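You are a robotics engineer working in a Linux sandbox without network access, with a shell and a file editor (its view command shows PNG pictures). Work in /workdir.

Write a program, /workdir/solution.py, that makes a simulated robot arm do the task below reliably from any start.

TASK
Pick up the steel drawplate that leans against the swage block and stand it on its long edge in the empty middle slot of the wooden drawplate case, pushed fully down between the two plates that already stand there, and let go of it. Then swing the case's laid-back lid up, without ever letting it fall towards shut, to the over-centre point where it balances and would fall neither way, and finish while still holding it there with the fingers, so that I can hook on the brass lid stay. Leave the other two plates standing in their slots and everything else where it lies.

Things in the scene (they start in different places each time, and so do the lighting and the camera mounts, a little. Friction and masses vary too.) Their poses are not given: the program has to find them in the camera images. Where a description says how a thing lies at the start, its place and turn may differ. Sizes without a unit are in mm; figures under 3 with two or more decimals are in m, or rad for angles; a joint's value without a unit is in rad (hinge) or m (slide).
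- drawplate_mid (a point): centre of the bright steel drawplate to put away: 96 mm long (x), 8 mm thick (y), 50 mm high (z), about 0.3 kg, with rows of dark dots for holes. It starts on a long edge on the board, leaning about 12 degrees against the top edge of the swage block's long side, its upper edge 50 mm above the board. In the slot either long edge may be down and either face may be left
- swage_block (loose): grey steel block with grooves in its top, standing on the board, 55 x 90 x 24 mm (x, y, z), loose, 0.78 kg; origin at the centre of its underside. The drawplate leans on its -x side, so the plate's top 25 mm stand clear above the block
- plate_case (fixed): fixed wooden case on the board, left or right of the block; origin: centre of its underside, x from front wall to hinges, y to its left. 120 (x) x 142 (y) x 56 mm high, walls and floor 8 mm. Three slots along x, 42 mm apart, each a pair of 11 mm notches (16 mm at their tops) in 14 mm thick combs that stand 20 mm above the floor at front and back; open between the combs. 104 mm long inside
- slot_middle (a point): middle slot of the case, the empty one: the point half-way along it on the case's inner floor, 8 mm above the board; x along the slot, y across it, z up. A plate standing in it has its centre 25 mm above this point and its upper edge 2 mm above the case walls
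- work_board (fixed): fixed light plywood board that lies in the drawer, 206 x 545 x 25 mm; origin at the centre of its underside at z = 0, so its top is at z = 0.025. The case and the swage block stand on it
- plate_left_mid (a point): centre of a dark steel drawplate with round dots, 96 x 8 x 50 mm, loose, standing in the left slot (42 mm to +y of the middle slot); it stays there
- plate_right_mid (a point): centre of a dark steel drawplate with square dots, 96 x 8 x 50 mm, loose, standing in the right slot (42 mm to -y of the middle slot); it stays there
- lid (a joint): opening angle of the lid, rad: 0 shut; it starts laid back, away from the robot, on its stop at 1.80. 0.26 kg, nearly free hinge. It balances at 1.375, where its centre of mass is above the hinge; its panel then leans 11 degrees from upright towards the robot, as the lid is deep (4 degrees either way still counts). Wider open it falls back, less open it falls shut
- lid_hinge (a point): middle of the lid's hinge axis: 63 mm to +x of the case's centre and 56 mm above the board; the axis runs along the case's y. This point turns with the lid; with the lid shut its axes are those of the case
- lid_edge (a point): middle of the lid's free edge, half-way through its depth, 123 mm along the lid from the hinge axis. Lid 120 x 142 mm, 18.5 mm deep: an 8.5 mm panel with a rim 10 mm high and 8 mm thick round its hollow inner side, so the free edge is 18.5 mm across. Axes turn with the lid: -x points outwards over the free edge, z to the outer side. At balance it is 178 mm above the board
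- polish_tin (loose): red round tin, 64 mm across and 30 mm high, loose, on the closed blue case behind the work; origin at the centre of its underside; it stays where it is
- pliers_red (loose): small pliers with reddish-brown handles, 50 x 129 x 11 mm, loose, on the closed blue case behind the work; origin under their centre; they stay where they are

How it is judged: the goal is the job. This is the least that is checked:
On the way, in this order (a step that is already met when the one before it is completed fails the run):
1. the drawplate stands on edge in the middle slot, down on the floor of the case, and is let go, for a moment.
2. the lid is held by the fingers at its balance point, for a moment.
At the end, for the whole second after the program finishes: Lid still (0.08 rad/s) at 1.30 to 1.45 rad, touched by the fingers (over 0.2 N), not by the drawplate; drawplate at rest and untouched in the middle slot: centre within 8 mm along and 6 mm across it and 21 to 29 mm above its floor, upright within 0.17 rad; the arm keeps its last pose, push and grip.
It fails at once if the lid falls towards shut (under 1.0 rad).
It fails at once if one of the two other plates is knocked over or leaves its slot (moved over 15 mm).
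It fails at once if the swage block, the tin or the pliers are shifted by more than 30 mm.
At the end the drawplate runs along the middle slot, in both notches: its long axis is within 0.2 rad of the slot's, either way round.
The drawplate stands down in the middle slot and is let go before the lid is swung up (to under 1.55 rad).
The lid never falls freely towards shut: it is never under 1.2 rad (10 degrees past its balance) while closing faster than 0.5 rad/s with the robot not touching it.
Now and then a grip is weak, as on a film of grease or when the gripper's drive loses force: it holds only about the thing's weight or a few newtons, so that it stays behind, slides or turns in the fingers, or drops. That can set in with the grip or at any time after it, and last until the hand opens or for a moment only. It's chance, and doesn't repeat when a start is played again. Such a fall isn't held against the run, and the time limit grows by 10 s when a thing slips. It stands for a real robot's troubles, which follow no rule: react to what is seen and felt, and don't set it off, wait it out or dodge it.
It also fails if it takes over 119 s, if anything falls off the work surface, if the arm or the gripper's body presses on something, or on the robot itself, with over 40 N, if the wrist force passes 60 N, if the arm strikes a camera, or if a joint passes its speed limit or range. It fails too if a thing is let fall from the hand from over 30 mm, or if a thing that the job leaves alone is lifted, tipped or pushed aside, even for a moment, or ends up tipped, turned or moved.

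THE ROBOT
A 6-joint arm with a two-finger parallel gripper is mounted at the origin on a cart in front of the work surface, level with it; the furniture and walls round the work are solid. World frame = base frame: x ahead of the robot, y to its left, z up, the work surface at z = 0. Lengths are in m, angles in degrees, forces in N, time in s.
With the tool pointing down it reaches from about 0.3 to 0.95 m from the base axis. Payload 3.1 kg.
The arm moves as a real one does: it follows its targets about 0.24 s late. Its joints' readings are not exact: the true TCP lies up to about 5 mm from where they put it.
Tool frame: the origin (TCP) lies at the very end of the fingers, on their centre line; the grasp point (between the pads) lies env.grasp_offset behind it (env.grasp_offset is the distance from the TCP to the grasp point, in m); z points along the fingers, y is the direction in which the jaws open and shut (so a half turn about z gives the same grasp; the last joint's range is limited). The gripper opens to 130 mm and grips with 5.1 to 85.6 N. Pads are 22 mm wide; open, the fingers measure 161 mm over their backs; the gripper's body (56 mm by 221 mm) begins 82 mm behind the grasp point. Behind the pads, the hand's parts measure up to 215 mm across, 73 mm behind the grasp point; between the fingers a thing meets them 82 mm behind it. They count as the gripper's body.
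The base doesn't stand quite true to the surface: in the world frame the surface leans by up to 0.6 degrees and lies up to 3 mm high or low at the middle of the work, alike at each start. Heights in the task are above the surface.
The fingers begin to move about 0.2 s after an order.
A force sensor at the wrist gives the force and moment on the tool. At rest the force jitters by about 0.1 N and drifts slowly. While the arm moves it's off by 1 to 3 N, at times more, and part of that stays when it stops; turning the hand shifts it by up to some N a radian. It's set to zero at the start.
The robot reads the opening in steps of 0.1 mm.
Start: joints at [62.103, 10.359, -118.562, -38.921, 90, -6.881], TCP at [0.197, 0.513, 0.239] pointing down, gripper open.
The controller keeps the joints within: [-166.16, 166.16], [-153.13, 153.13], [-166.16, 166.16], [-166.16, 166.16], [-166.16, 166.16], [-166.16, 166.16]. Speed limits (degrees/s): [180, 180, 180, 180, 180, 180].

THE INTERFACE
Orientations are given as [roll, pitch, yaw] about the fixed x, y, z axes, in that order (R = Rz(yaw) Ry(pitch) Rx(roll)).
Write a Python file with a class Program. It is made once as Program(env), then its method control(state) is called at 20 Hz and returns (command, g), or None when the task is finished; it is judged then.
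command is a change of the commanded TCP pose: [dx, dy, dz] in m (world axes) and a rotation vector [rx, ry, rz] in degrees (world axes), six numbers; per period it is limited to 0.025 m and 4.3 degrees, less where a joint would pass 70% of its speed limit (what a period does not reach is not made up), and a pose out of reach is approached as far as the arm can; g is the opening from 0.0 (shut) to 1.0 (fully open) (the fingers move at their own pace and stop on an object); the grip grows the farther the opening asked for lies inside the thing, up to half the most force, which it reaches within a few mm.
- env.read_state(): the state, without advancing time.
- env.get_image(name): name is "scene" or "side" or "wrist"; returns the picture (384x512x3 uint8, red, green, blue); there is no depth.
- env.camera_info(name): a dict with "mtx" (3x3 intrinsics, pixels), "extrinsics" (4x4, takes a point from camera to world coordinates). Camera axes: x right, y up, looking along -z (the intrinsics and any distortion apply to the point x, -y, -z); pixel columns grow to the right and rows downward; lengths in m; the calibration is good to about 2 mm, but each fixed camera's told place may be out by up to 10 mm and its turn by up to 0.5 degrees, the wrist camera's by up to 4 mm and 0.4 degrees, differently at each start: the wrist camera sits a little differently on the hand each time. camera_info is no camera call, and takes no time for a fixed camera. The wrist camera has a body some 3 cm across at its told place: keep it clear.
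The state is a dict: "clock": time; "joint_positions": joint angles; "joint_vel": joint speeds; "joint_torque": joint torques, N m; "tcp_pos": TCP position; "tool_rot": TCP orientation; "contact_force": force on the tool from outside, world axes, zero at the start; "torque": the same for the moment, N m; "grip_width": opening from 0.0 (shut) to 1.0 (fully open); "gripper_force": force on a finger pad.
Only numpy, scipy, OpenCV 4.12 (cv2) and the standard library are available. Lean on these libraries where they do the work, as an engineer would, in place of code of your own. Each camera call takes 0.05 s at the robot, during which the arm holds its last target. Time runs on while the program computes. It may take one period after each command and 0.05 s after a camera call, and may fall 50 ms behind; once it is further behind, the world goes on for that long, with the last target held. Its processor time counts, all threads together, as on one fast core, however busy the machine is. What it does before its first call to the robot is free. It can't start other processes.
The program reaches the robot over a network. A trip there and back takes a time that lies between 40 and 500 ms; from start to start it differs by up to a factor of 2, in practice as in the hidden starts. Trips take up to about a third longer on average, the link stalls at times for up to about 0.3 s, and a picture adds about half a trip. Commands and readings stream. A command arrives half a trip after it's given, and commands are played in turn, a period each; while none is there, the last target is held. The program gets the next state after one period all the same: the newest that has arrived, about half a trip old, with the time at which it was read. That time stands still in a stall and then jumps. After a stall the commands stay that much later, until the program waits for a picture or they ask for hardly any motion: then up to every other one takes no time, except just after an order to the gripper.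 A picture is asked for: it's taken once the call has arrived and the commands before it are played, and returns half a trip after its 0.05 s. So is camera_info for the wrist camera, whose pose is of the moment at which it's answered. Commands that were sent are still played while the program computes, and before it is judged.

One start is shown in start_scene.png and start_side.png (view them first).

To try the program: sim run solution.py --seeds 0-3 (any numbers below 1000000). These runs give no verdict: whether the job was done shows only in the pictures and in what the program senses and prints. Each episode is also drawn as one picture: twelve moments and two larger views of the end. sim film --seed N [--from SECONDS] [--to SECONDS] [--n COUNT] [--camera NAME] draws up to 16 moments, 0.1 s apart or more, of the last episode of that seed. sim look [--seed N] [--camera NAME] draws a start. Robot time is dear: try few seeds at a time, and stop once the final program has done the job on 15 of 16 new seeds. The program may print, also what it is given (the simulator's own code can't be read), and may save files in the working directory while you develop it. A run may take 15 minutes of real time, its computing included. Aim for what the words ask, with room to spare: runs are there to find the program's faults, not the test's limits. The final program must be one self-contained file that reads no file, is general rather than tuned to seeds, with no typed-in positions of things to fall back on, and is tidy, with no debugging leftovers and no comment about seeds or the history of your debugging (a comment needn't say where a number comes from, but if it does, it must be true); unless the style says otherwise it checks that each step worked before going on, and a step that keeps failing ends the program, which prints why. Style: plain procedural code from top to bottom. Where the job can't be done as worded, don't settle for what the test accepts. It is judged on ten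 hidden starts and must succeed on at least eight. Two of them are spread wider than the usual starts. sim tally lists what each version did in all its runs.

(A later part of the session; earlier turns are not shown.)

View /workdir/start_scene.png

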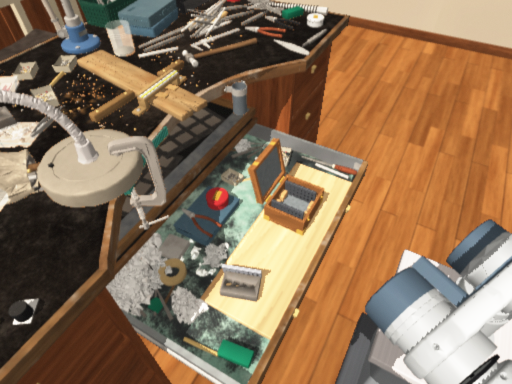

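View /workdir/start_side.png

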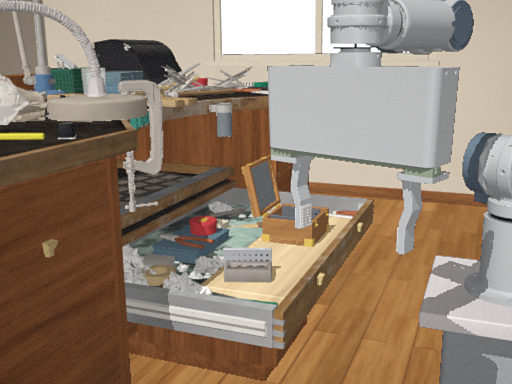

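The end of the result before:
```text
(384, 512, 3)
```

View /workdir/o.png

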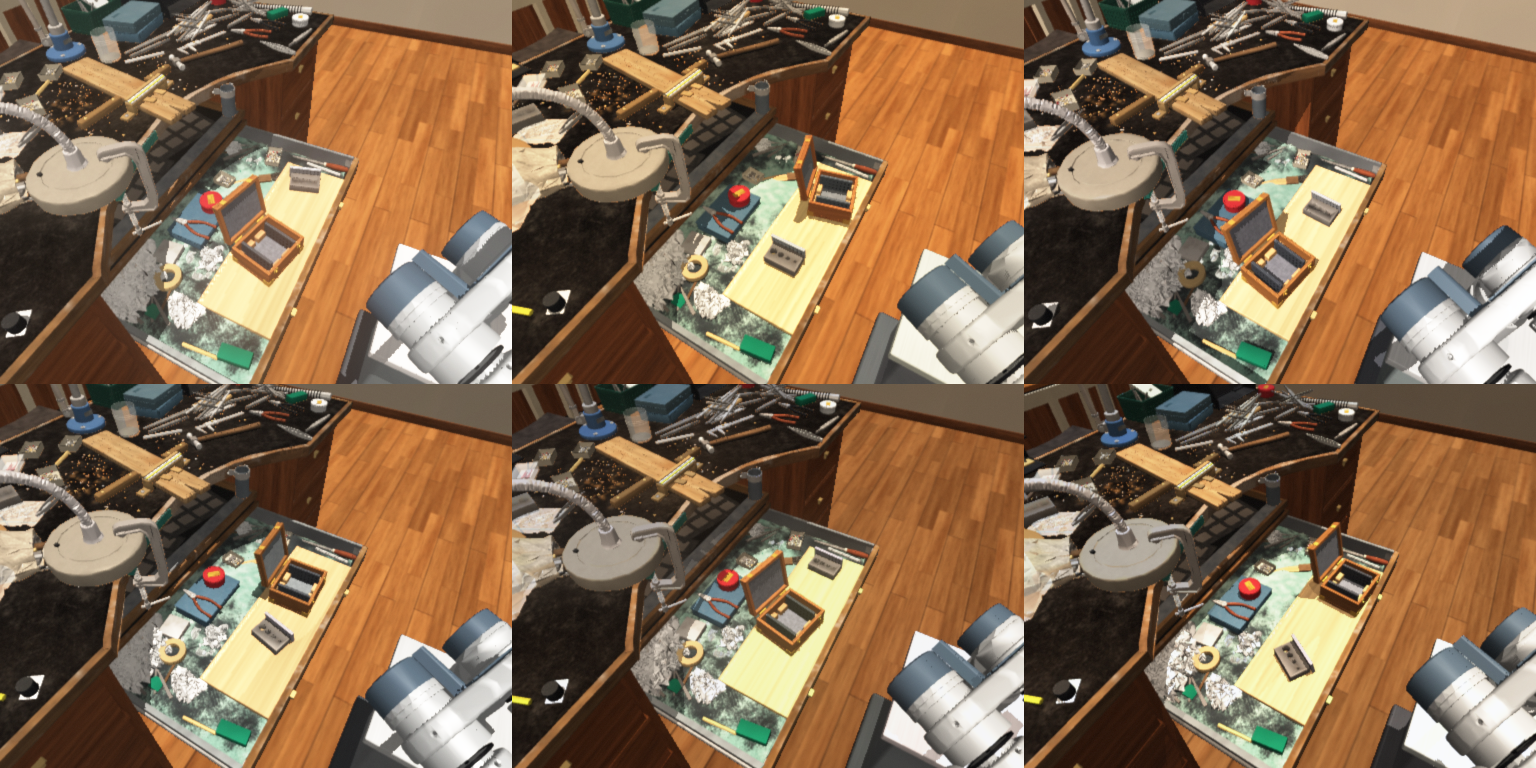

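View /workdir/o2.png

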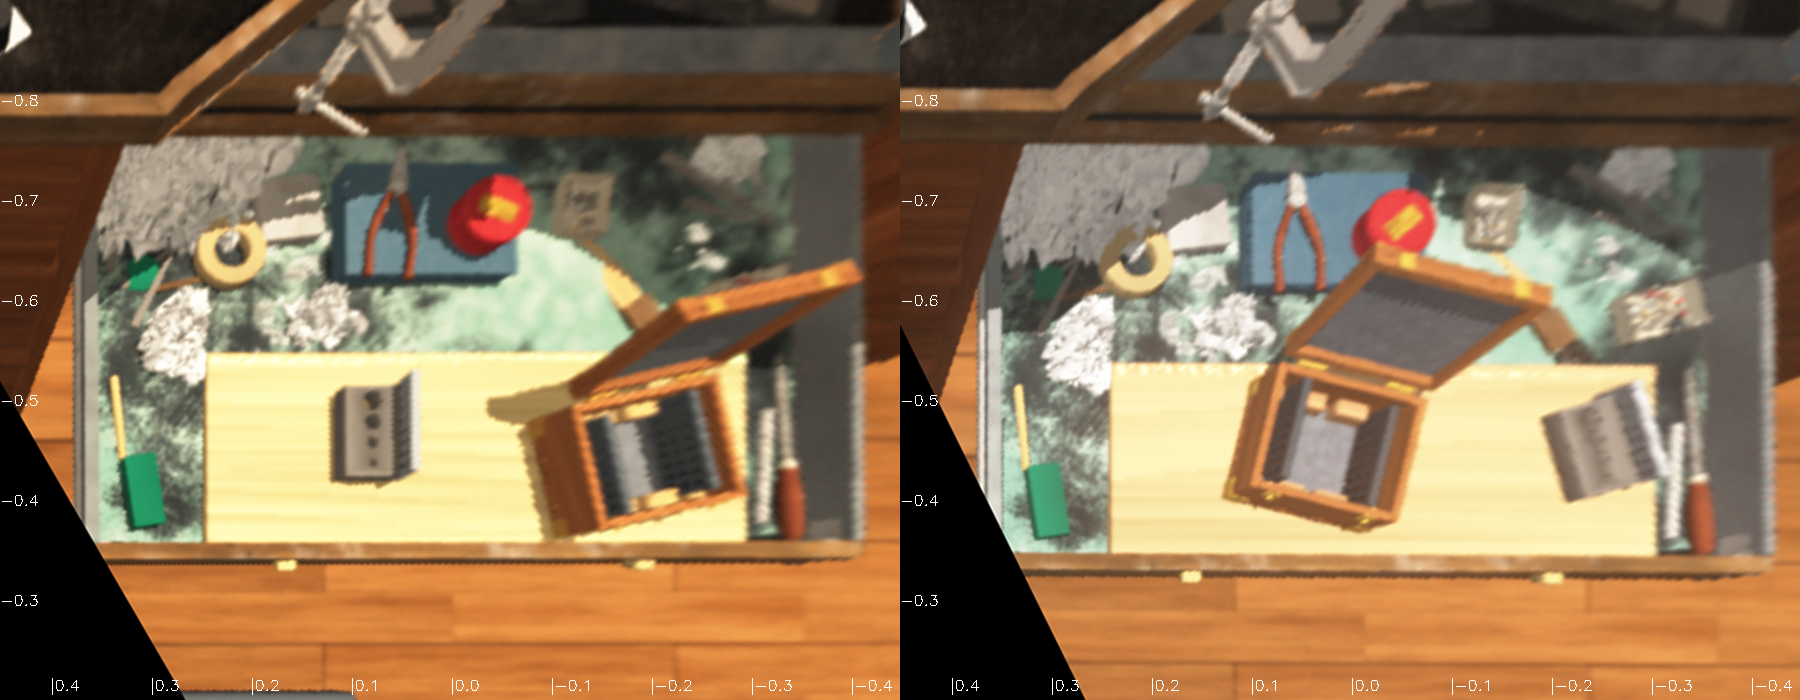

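```bash
cd /workdir; cat > t3.py <<'E'
import pickle,glob,cv2,numpy as np
d=pickle.load(open(sorted(glob.glob('d/start*'))[0],'rb'))
a=cv2.resize(d['scene'][0][20:260,0:320],None,fx=3,fy=3,interpolation=cv2.INTER_CUBIC)
b=cv2.resize(d['side'][0][20:260,0:320],None,fx=3,fy=3,interpolation=cv2.INTER_CUBIC)
cv2.imwrite('o.png',np.hstack([a,b])[...,::-1])
E
python3 t3.py
```

View /workdir/o.png

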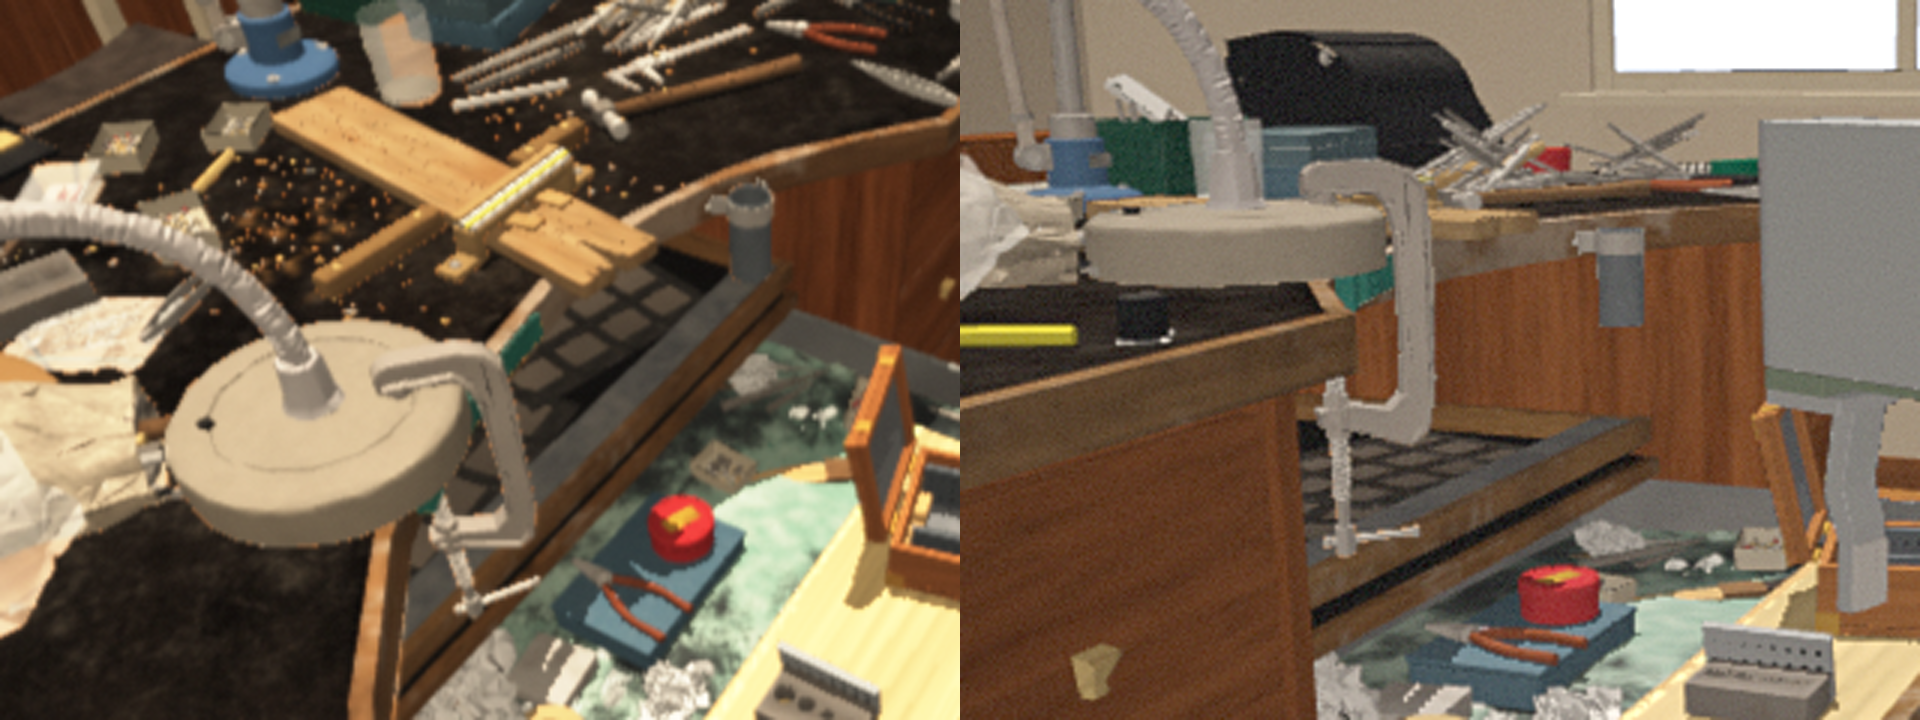

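```bash
cd /workdir; cat > t4.py <<'E'
import pickle,glob,cv2,numpy as np
d=pickle.load(open(sorted(glob.glob('d/start*'))[0],'rb'))
def ray(n,u,v):
    ci=d[n][1];K=ci['mtx'];E=ci['extrinsics']
    r=E[:3,:3]@np.array([(u-K[0,2])/K[0,0],-(v-K[1,2])/K[1,1],-1]);return E[:3,3],r/np.linalg.norm(r)
for nm,a,b in [('pin',(655,240),(1535,212)),('clamp',(530,535),(1425,435)),('clamptop',(490,350),(1415,170)),('cup',(750,190),(1620,232)),('bar',(538,580),(1418,530)),('corner',(380,530),(1352,315))]:
    A=np.zeros((3,3));B=np.zeros(3)
    for o,r in [ray('scene',a[0]/3,a[1]/3+20),ray('side',(b[0]-960)/3,b[1]/3+20)]:
        M=np.eye(3)-np.outer(r,r);A+=M;B+=M@o
    print(nm,np.linalg.solve(A,B).round(3))
E
python3 t4.py
cat > p1.py <<'E'
import numpy as np, cv2, pickle, time
from scipy.spatial.transform import Rotation as Ro
np.set_printoptions(precision=4,suppress=True,linewidth=200)
def down(yaw,pitch=0): return Ro.from_euler('xyz',[180,pitch,yaw],degrees=True)
class Program:
    def __init__(s,env):
        s.env=env;s.g=s.run();s.log=[];s.shots=[];s.grip=1.
    def control(s,st):
        s.st=st;s.log.append((st,getattr(s,'p',None)))
        return next(s.g,None)
    def move(s,p,R,v=.3,w=60):
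        p=np.array(p);p0=s.p;R0=s.R;rv=(R*R0.inv()).as_rotvec()
        n=int(max(np.linalg.norm(p-p0)/v,np.degrees(np.linalg.norm(rv))/w,.3)*1.5*20)+1
        a0=0
        for i in range(1,n+1):
            t=i/n;a=t*t*(3-2*t);s.p=p0+a*(p-p0)
            yield np.r_[(a-a0)*(p-p0),np.degrees(rv)*(a-a0)],s.grip
            a0=a
        s.R=R
    def wait(s,n):
        for i in range(n): yield np.zeros(6),s.grip
    def shot(s,names=['wrist']):
        yield from s.wait(14)
        for n in names:
            im=s.env.get_image(n);ci=s.env.camera_info(n);st=s.env.read_state()
            s.shots.append((n,im,ci,st))
        print(st['clock'],st['tcp_pos']-s.p,(Ro.from_euler('xyz',st['tool_rot'],degrees=True)*s.R.inv()).as_rotvec(degrees=True),st['joint_positions'].round(0),st['contact_force'],st['grip_width'])
    def run(s):
        s.p=s.st['tcp_pos'].copy();s.R=Ro.from_euler('xyz',s.st['tool_rot'],degrees=True)
        yield from s.shot(['scene','side'])
        yield from s.move([.36,.2,.32],down(0))
        yield from s.move([.40,-.02,.32],down(0))
        yield from s.shot()
        for y in [.1,-.18]:
            yield from s.move([.42,y,.24],down(0))
            yield from s.shot()
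        s.grip=0.15
        yield from s.move([.42,-.18,.24],down(30))
        yield from s.shot()
        s.grip=0.06
        yield from s.move([.42,.1,.24],down(-30))
        yield from s.shot(['wrist','side'])
        pickle.dump((s.shots,s.log),open('d/sv_%d.pkl'%(time.time()*1000),'wb'))
E
sim run p1.py --seeds 0-2
cat > t5.py <<'E'
import pickle,glob,cv2,numpy as np
rows=[]
for f in sorted(glob.glob('d/sv*')):
    sh,_=pickle.load(open(f,'rb'))
    rows.append(np.hstack([s[1] for s in sh[2:6]]))
cv2.imwrite('o.png',np.vstack(rows)[...,::-1])
E
python3 t5.py
```

View /workdir/o.png

```text
pin [ 0.693 -0.053  0.344]
clamp [0.672 0.159 0.214]
clamptop [0.672 0.155 0.387]
cup [ 0.688 -0.193  0.317]
bar [0.684 0.152 0.145]
corner [0.67  0.261 0.313]
seed 0: ran (20.16 s)
  peaks (forces smoothed over 0.04 s; joint_speed as a share of its limit): {'wrist_N': 1.84, 'joint_speed': 0.52}
  printed:
    1.8 [0. 0. 0.] [ 0.0045 -0.0003 -0.0032] [  62.   10. -119.  -39.   90.   -7.] [ 0.0816 -0.0146  0.0007] 1.000337475072864
    6.55 [ 0.0016 -0.      0.0005] [-0.159  -0.1306 -0.0801] [ -12.  -15. -126.  -22.   90.  -12.] [ 4.1981 -4.0044 -0.069 ] 1.000337475072864
    9.05 [ 0.0016 -0.      0.0005] [-0.1584 -0.1341 -0.0933] [   5.   -4. -134.  -40.   90.    5.] [ 4.1354 -4.3081  0.1031] 1.000337475072864
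    12.275 [0.0016 0.     0.0005] [-0.1578 -0.1333 -0.0794] [ -31.   -0. -131.  -40.   90.  -31.] [ 4.1988 -4.1414 -0.1746] 1.000337475072864
    14.7833 [ 0.0017 -0.0001  0.0006] [-0.0767 -0.2051 -0.0862] [ -31.   -0. -131.  -40.   90.  -61.] [ 2.8575 -1.4566  0.0695] 0.149685534591195
    18.6667 [0.0016 0.     0.0005] [-0.2035 -0.0341 -0.1009] [   5.   -4. -134.  -40.   90.   35.] [ 3.7462 -7.0201  0.0334] 0.06023930050621261
seed 1: ran (19.03 s)
  peaks (forces smoothed over 0.04 s; joint_speed as a share of its limit): {'wrist_N': 1.84, 'joint_speed': 0.53}
  printed:
    1.625 [0. 0. 0.] [ 0.0034 -0.0036  0.0027] [  62.   10. -119.  -39.   90.   -7.] [-0.03   -0.0196  0.0946] 1.000337475072864
    6.2 [ 0.0016 -0.      0.0005] [-0.163  -0.1353 -0.0754] [ -12.  -15. -126.  -22.   90.  -12.] [-4.0775  0.1084  0.189 ] 1.000337475072864
    8.5333 [0.0016 0.     0.0006] [-0.1574 -0.1398 -0.0934] [   5.   -4. -134.  -40.   90.    5.] [-3.8374 -0.2652  0.3346] 1.000337475072864
    11.575 [0.0016 0.     0.0005] [-0.1575 -0.1315 -0.0762] [ -31.   -0. -131.  -40.   90.  -31.] [-3.7266 -0.0808 -0.0471] 1.000337475072864
    13.9167 [ 0.0017 -0.0001  0.0006] [-0.0762 -0.2079 -0.0848] [ -31.   -0. -131.  -40.   90.  -61.] [-2.1783 -0.4441  0.1384] 0.149685534591195
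    17.575 [0.0016 0.     0.0005] [-0.2053 -0.036  -0.1021] [   5.   -4. -134.  -40.   90.   35.] [-5.3098  1.0718  0.0402] 0.06023930050621261
seed 2: ran (21.98 s)
  peaks (forces smoothed over 0.04 s; joint_speed as a share of its limit): {'wrist_N': 1.84, 'joint_speed': 0.53}
  printed:
    2.0667 [0. 0. 0.] [ 0.0029 -0.0031 -0.0003] [  62.   10. -119.  -39.   90.   -7.] [-0.0456 -0.1026  0.0633] 1.000337475072864
    7.0833 [ 0.0016 -0.      0.0005] [-0.1593 -0.1338 -0.0762] [ -12.  -15. -126.  -22.   90.  -12.] [-1.3613 -0.5151  0.0758] 1.000337475072864
    9.8667 [0.0016 0.     0.0005] [-0.1557 -0.1395 -0.0909] [   5.   -4. -134.  -40.   90.    5.] [-1.1779 -0.8525  0.1292] 1.000337475072864
    13.3417 [0.0016 0.     0.0005] [-0.158  -0.1344 -0.0791] [ -31.   -0. -131.  -40.   90.  -31.] [-1.2059 -0.8284  0.0938] 1.000337475072864
    16.1167 [ 0.0017 -0.0001  0.0006] [-0.0753 -0.2066 -0.082 ] [ -31.   -0. -131.  -40.   90.  -61.] [-0.7194 -0.5278  0.2495] 0.149685534591195
    20.4333 [0.0016 0.     0.0006] [-0.2038 -0.0422 -0.0885] [   5.   -4. -134.  -40.   90.   35.] [-1.9195 -0.5548  0.0852] 0.06023930050621261
seed 0 drawn, picture: /workdir/pics/film_5_0.png
seed 1 drawn, picture: /workdir/pics/film_5_1.png
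seed 2 drawn, picture: /workdir/pics/film_5_2.png
3 run
```

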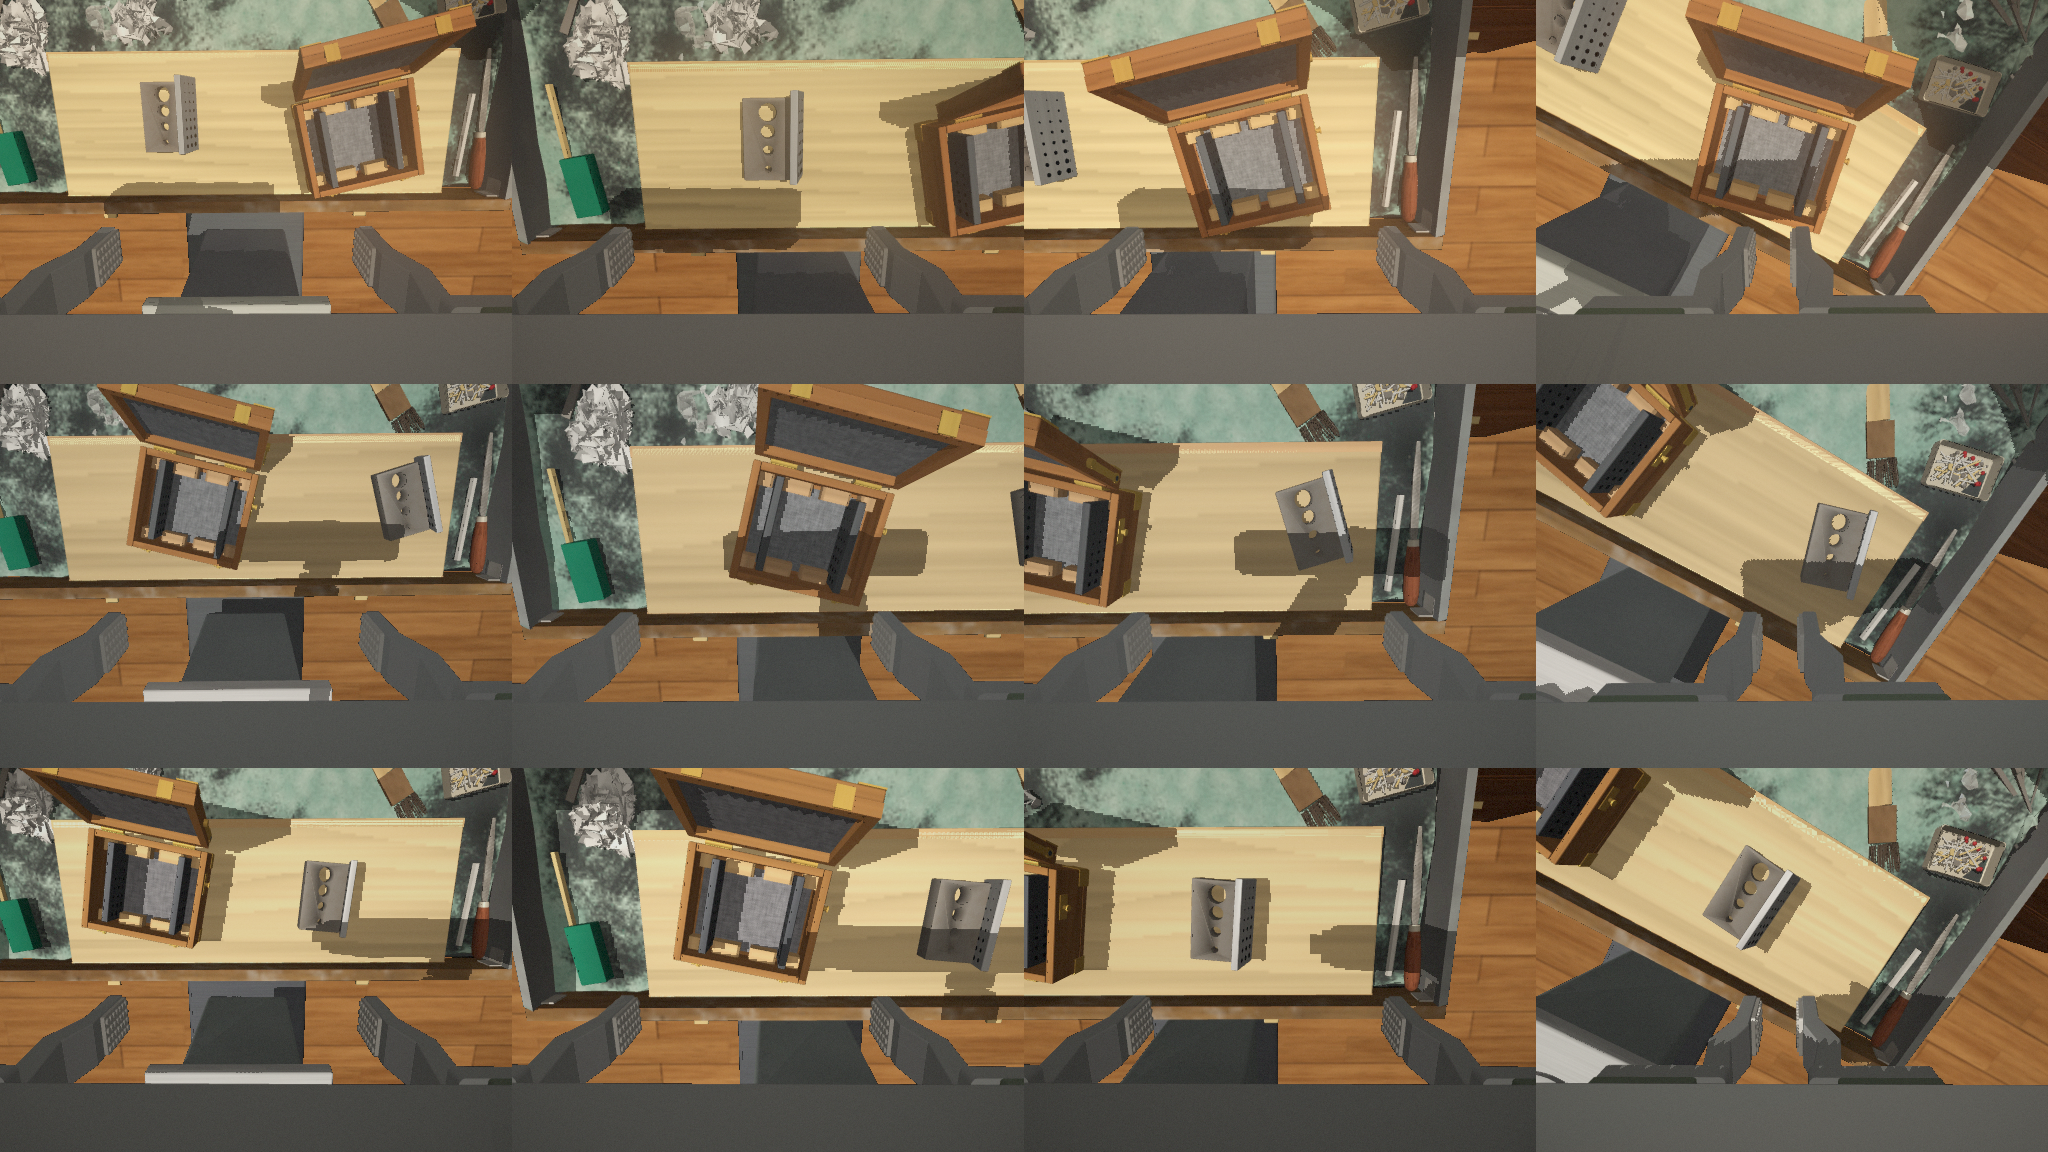

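```bash
cd /workdir; cat > t6.py <<'E'
import pickle,glob,cv2,numpy as np
S=[pickle.load(open(f,'rb'))[0] for f in sorted(glob.glob('d/sv*'))]
def z(im,x,y,w=240,h=240,k=4): return cv2.resize(im[y:y+h,x:x+w],None,fx=k,fy=k,interpolation=cv2.INTER_CUBIC)
a=np.hstack([z(S[0][4][1],90,10),z(S[2][3][1],135,0)])
b=np.hstack([z(S[2][4][1],140,90,120,120,4),z(S[1][4][1],225,75,120,120,4),z(S[0][6][1],170,200,120,120,4),z(S[1][6][1],170,200,120,120,4)])
cv2.imwrite('o.png',np.vstack([a,b])[...,::-1])
cv2.imwrite('o2.png',np.hstack([cv2.resize(S[i][7][1],None,fx=2,fy=2,interpolation=cv2.INTER_CUBIC) for i in (0,2)])[...,::-1])
E
python3 t6.py
```

View /workdir/o.png

View /workdir/o2.png

View /workdir/pics/film_5_0.png

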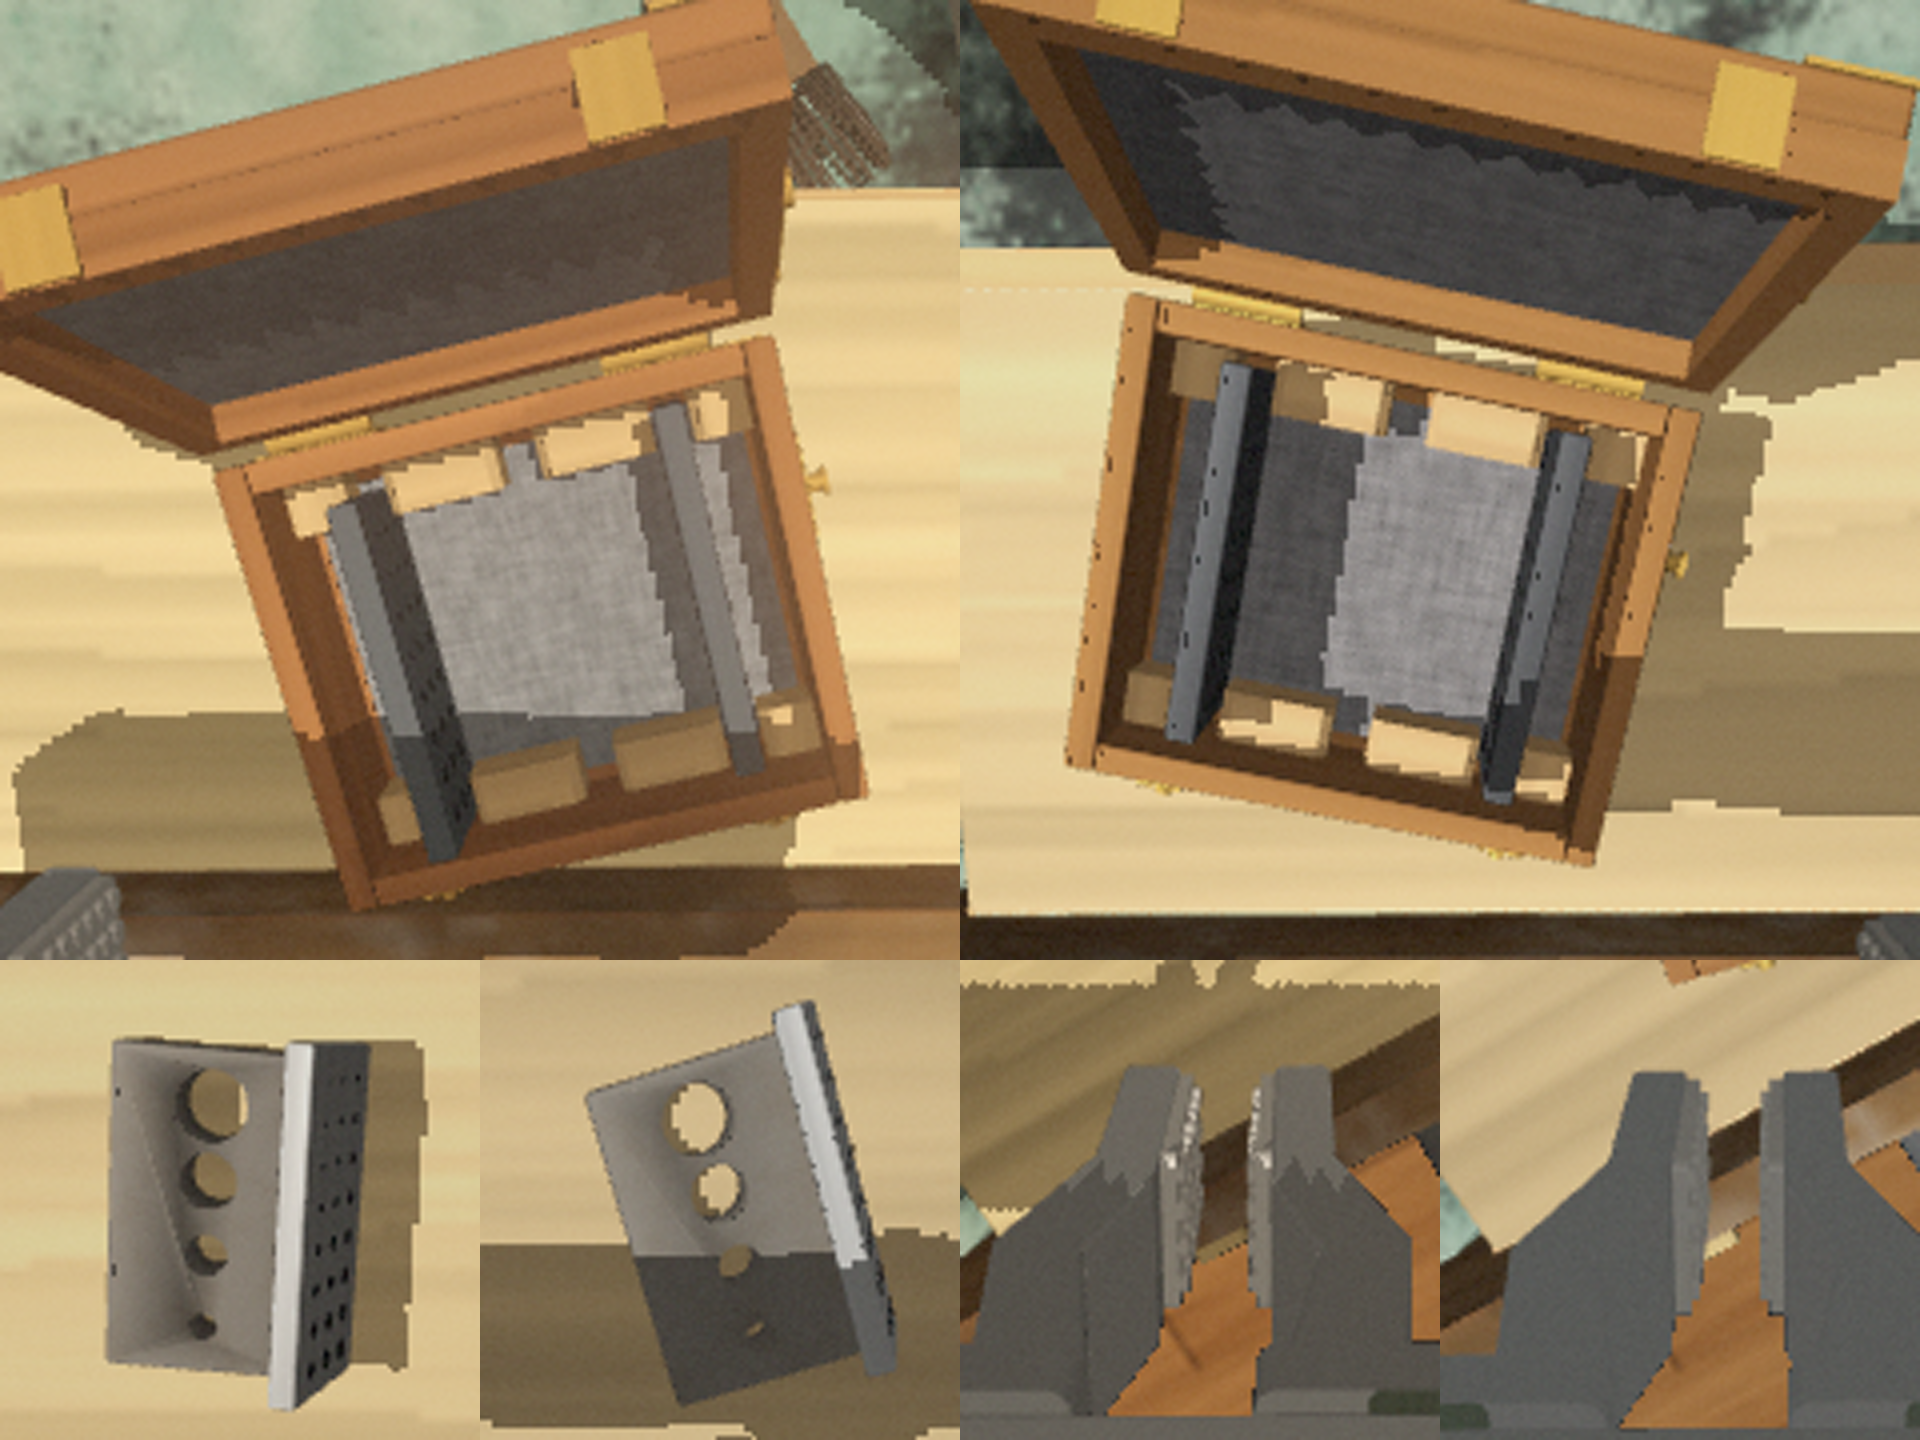

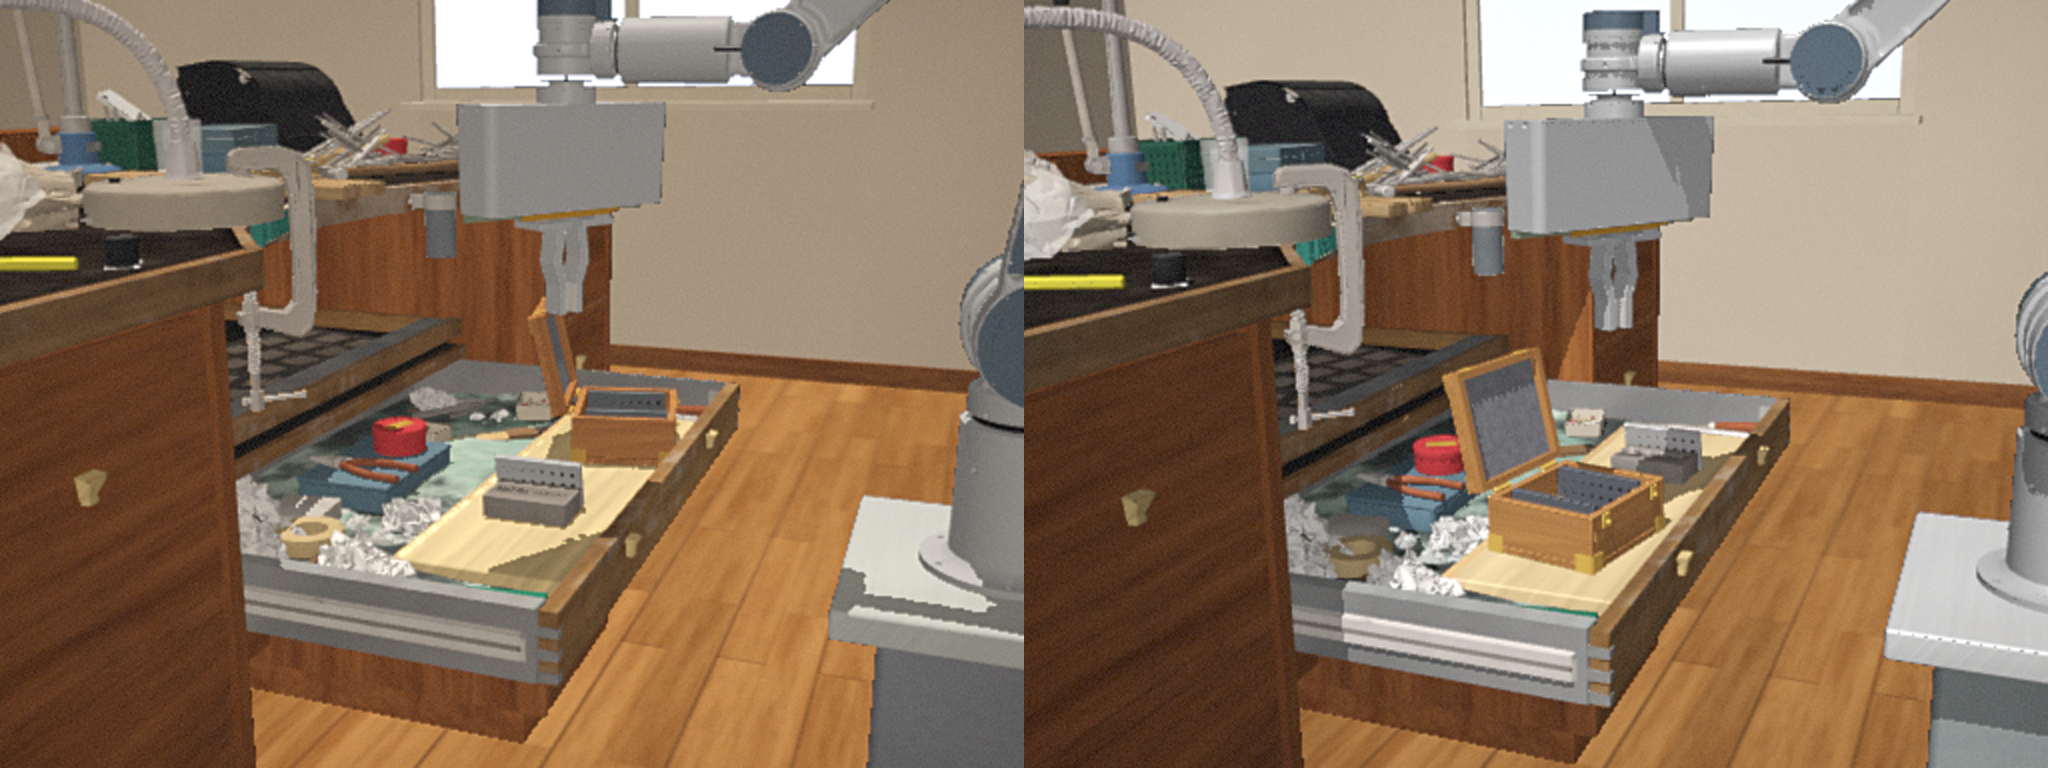

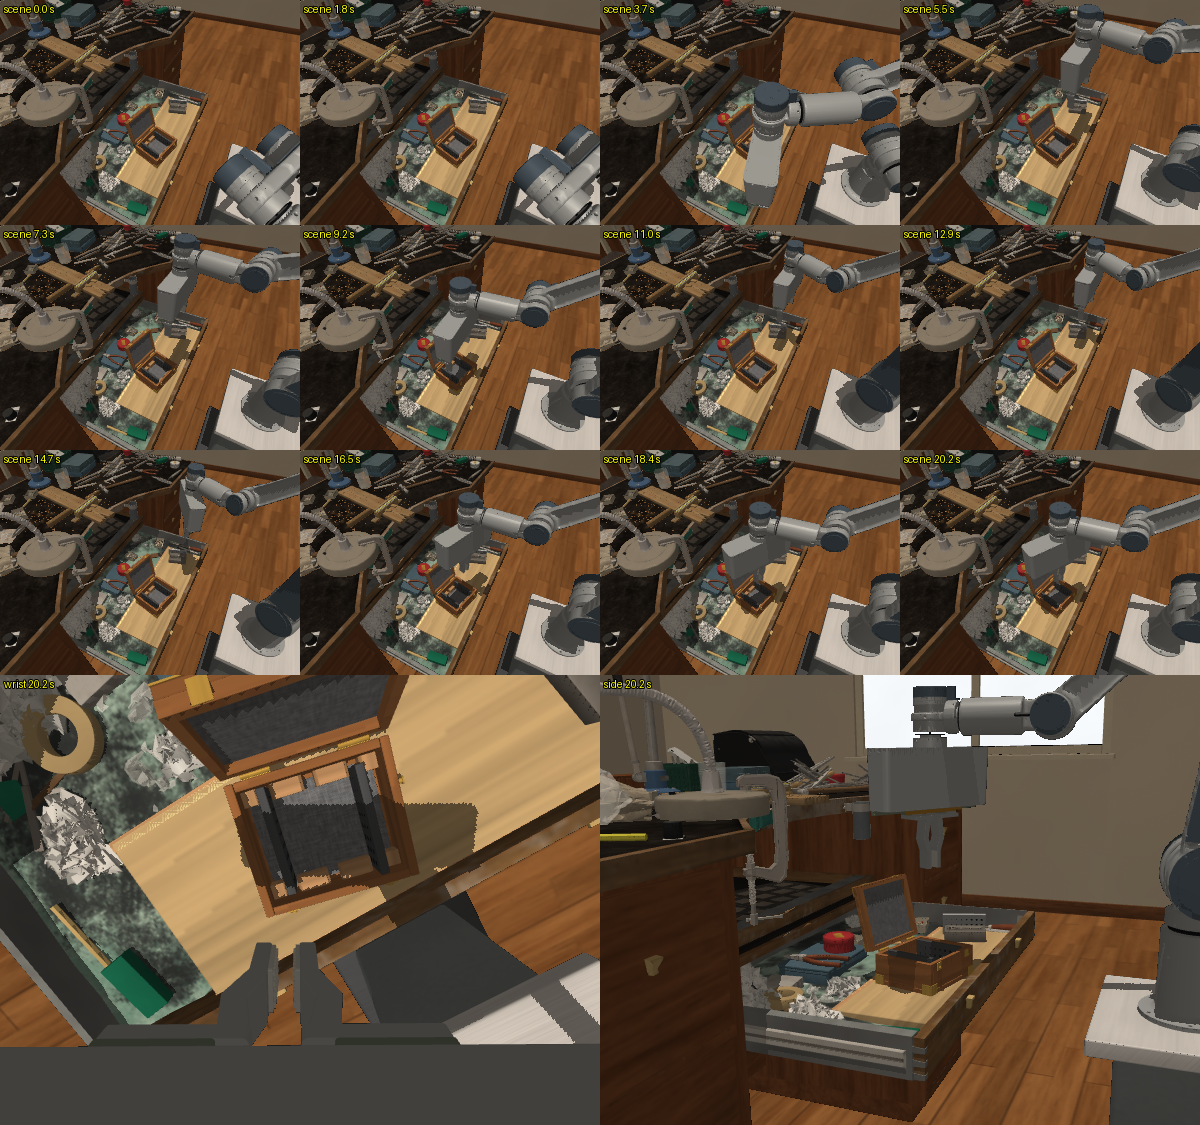

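```bash
cd /workdir; cat > t7.py <<'E'
import pickle,glob,cv2,numpy as np
from scipy.spatial.transform import Rotation as Ro
S=[pickle.load(open(f,'rb'))[0] for f in sorted(glob.glob('d/sv*'))]
def z(s,x,y,w=80,h=80,k=6):
    n,im,ci,st=s
    o=cv2.resize(im[y:y+h,x:x+w],None,fx=k,fy=k,interpolation=cv2.INTER_CUBIC)
    T=np.eye(4);T[:3,:3]=Ro.from_euler('xyz',st['tool_rot'],degrees=True).as_matrix();T[:3,3]=st['tcp_pos']
    M=np.linalg.inv(ci['extrinsics'])@T;K=ci['mtx']
    def pr(p):
        q=M@np.r_[p,1];return (int((K[0,0]*q[0]/-q[2]+K[0,2]-x+.5)*k),int((K[1,1]*q[1]/q[2]+K[1,2]-y+.5)*k))
    for sg in(-1,1):
        w=st['grip_width']*.065*sg
        P=[(.011,w,0),(-.011,w,0),(-.011,w,-.023),(.011,w,-.023),(.011,w,0),(.011,w+sg*.0155,0)]
        cv2.polylines(o,[np.array([pr(p) for p in P])],False,(0,255,0),1)
    return o
cv2.imwrite('o.png',np.vstack([np.hstack([z(s[2],60,215),z(s[2],335,215),z(s[5],195,215),z(s[6],195,215)]) for s in S])[...,::-1])
E
python3 t7.py
```

View /workdir/o.png

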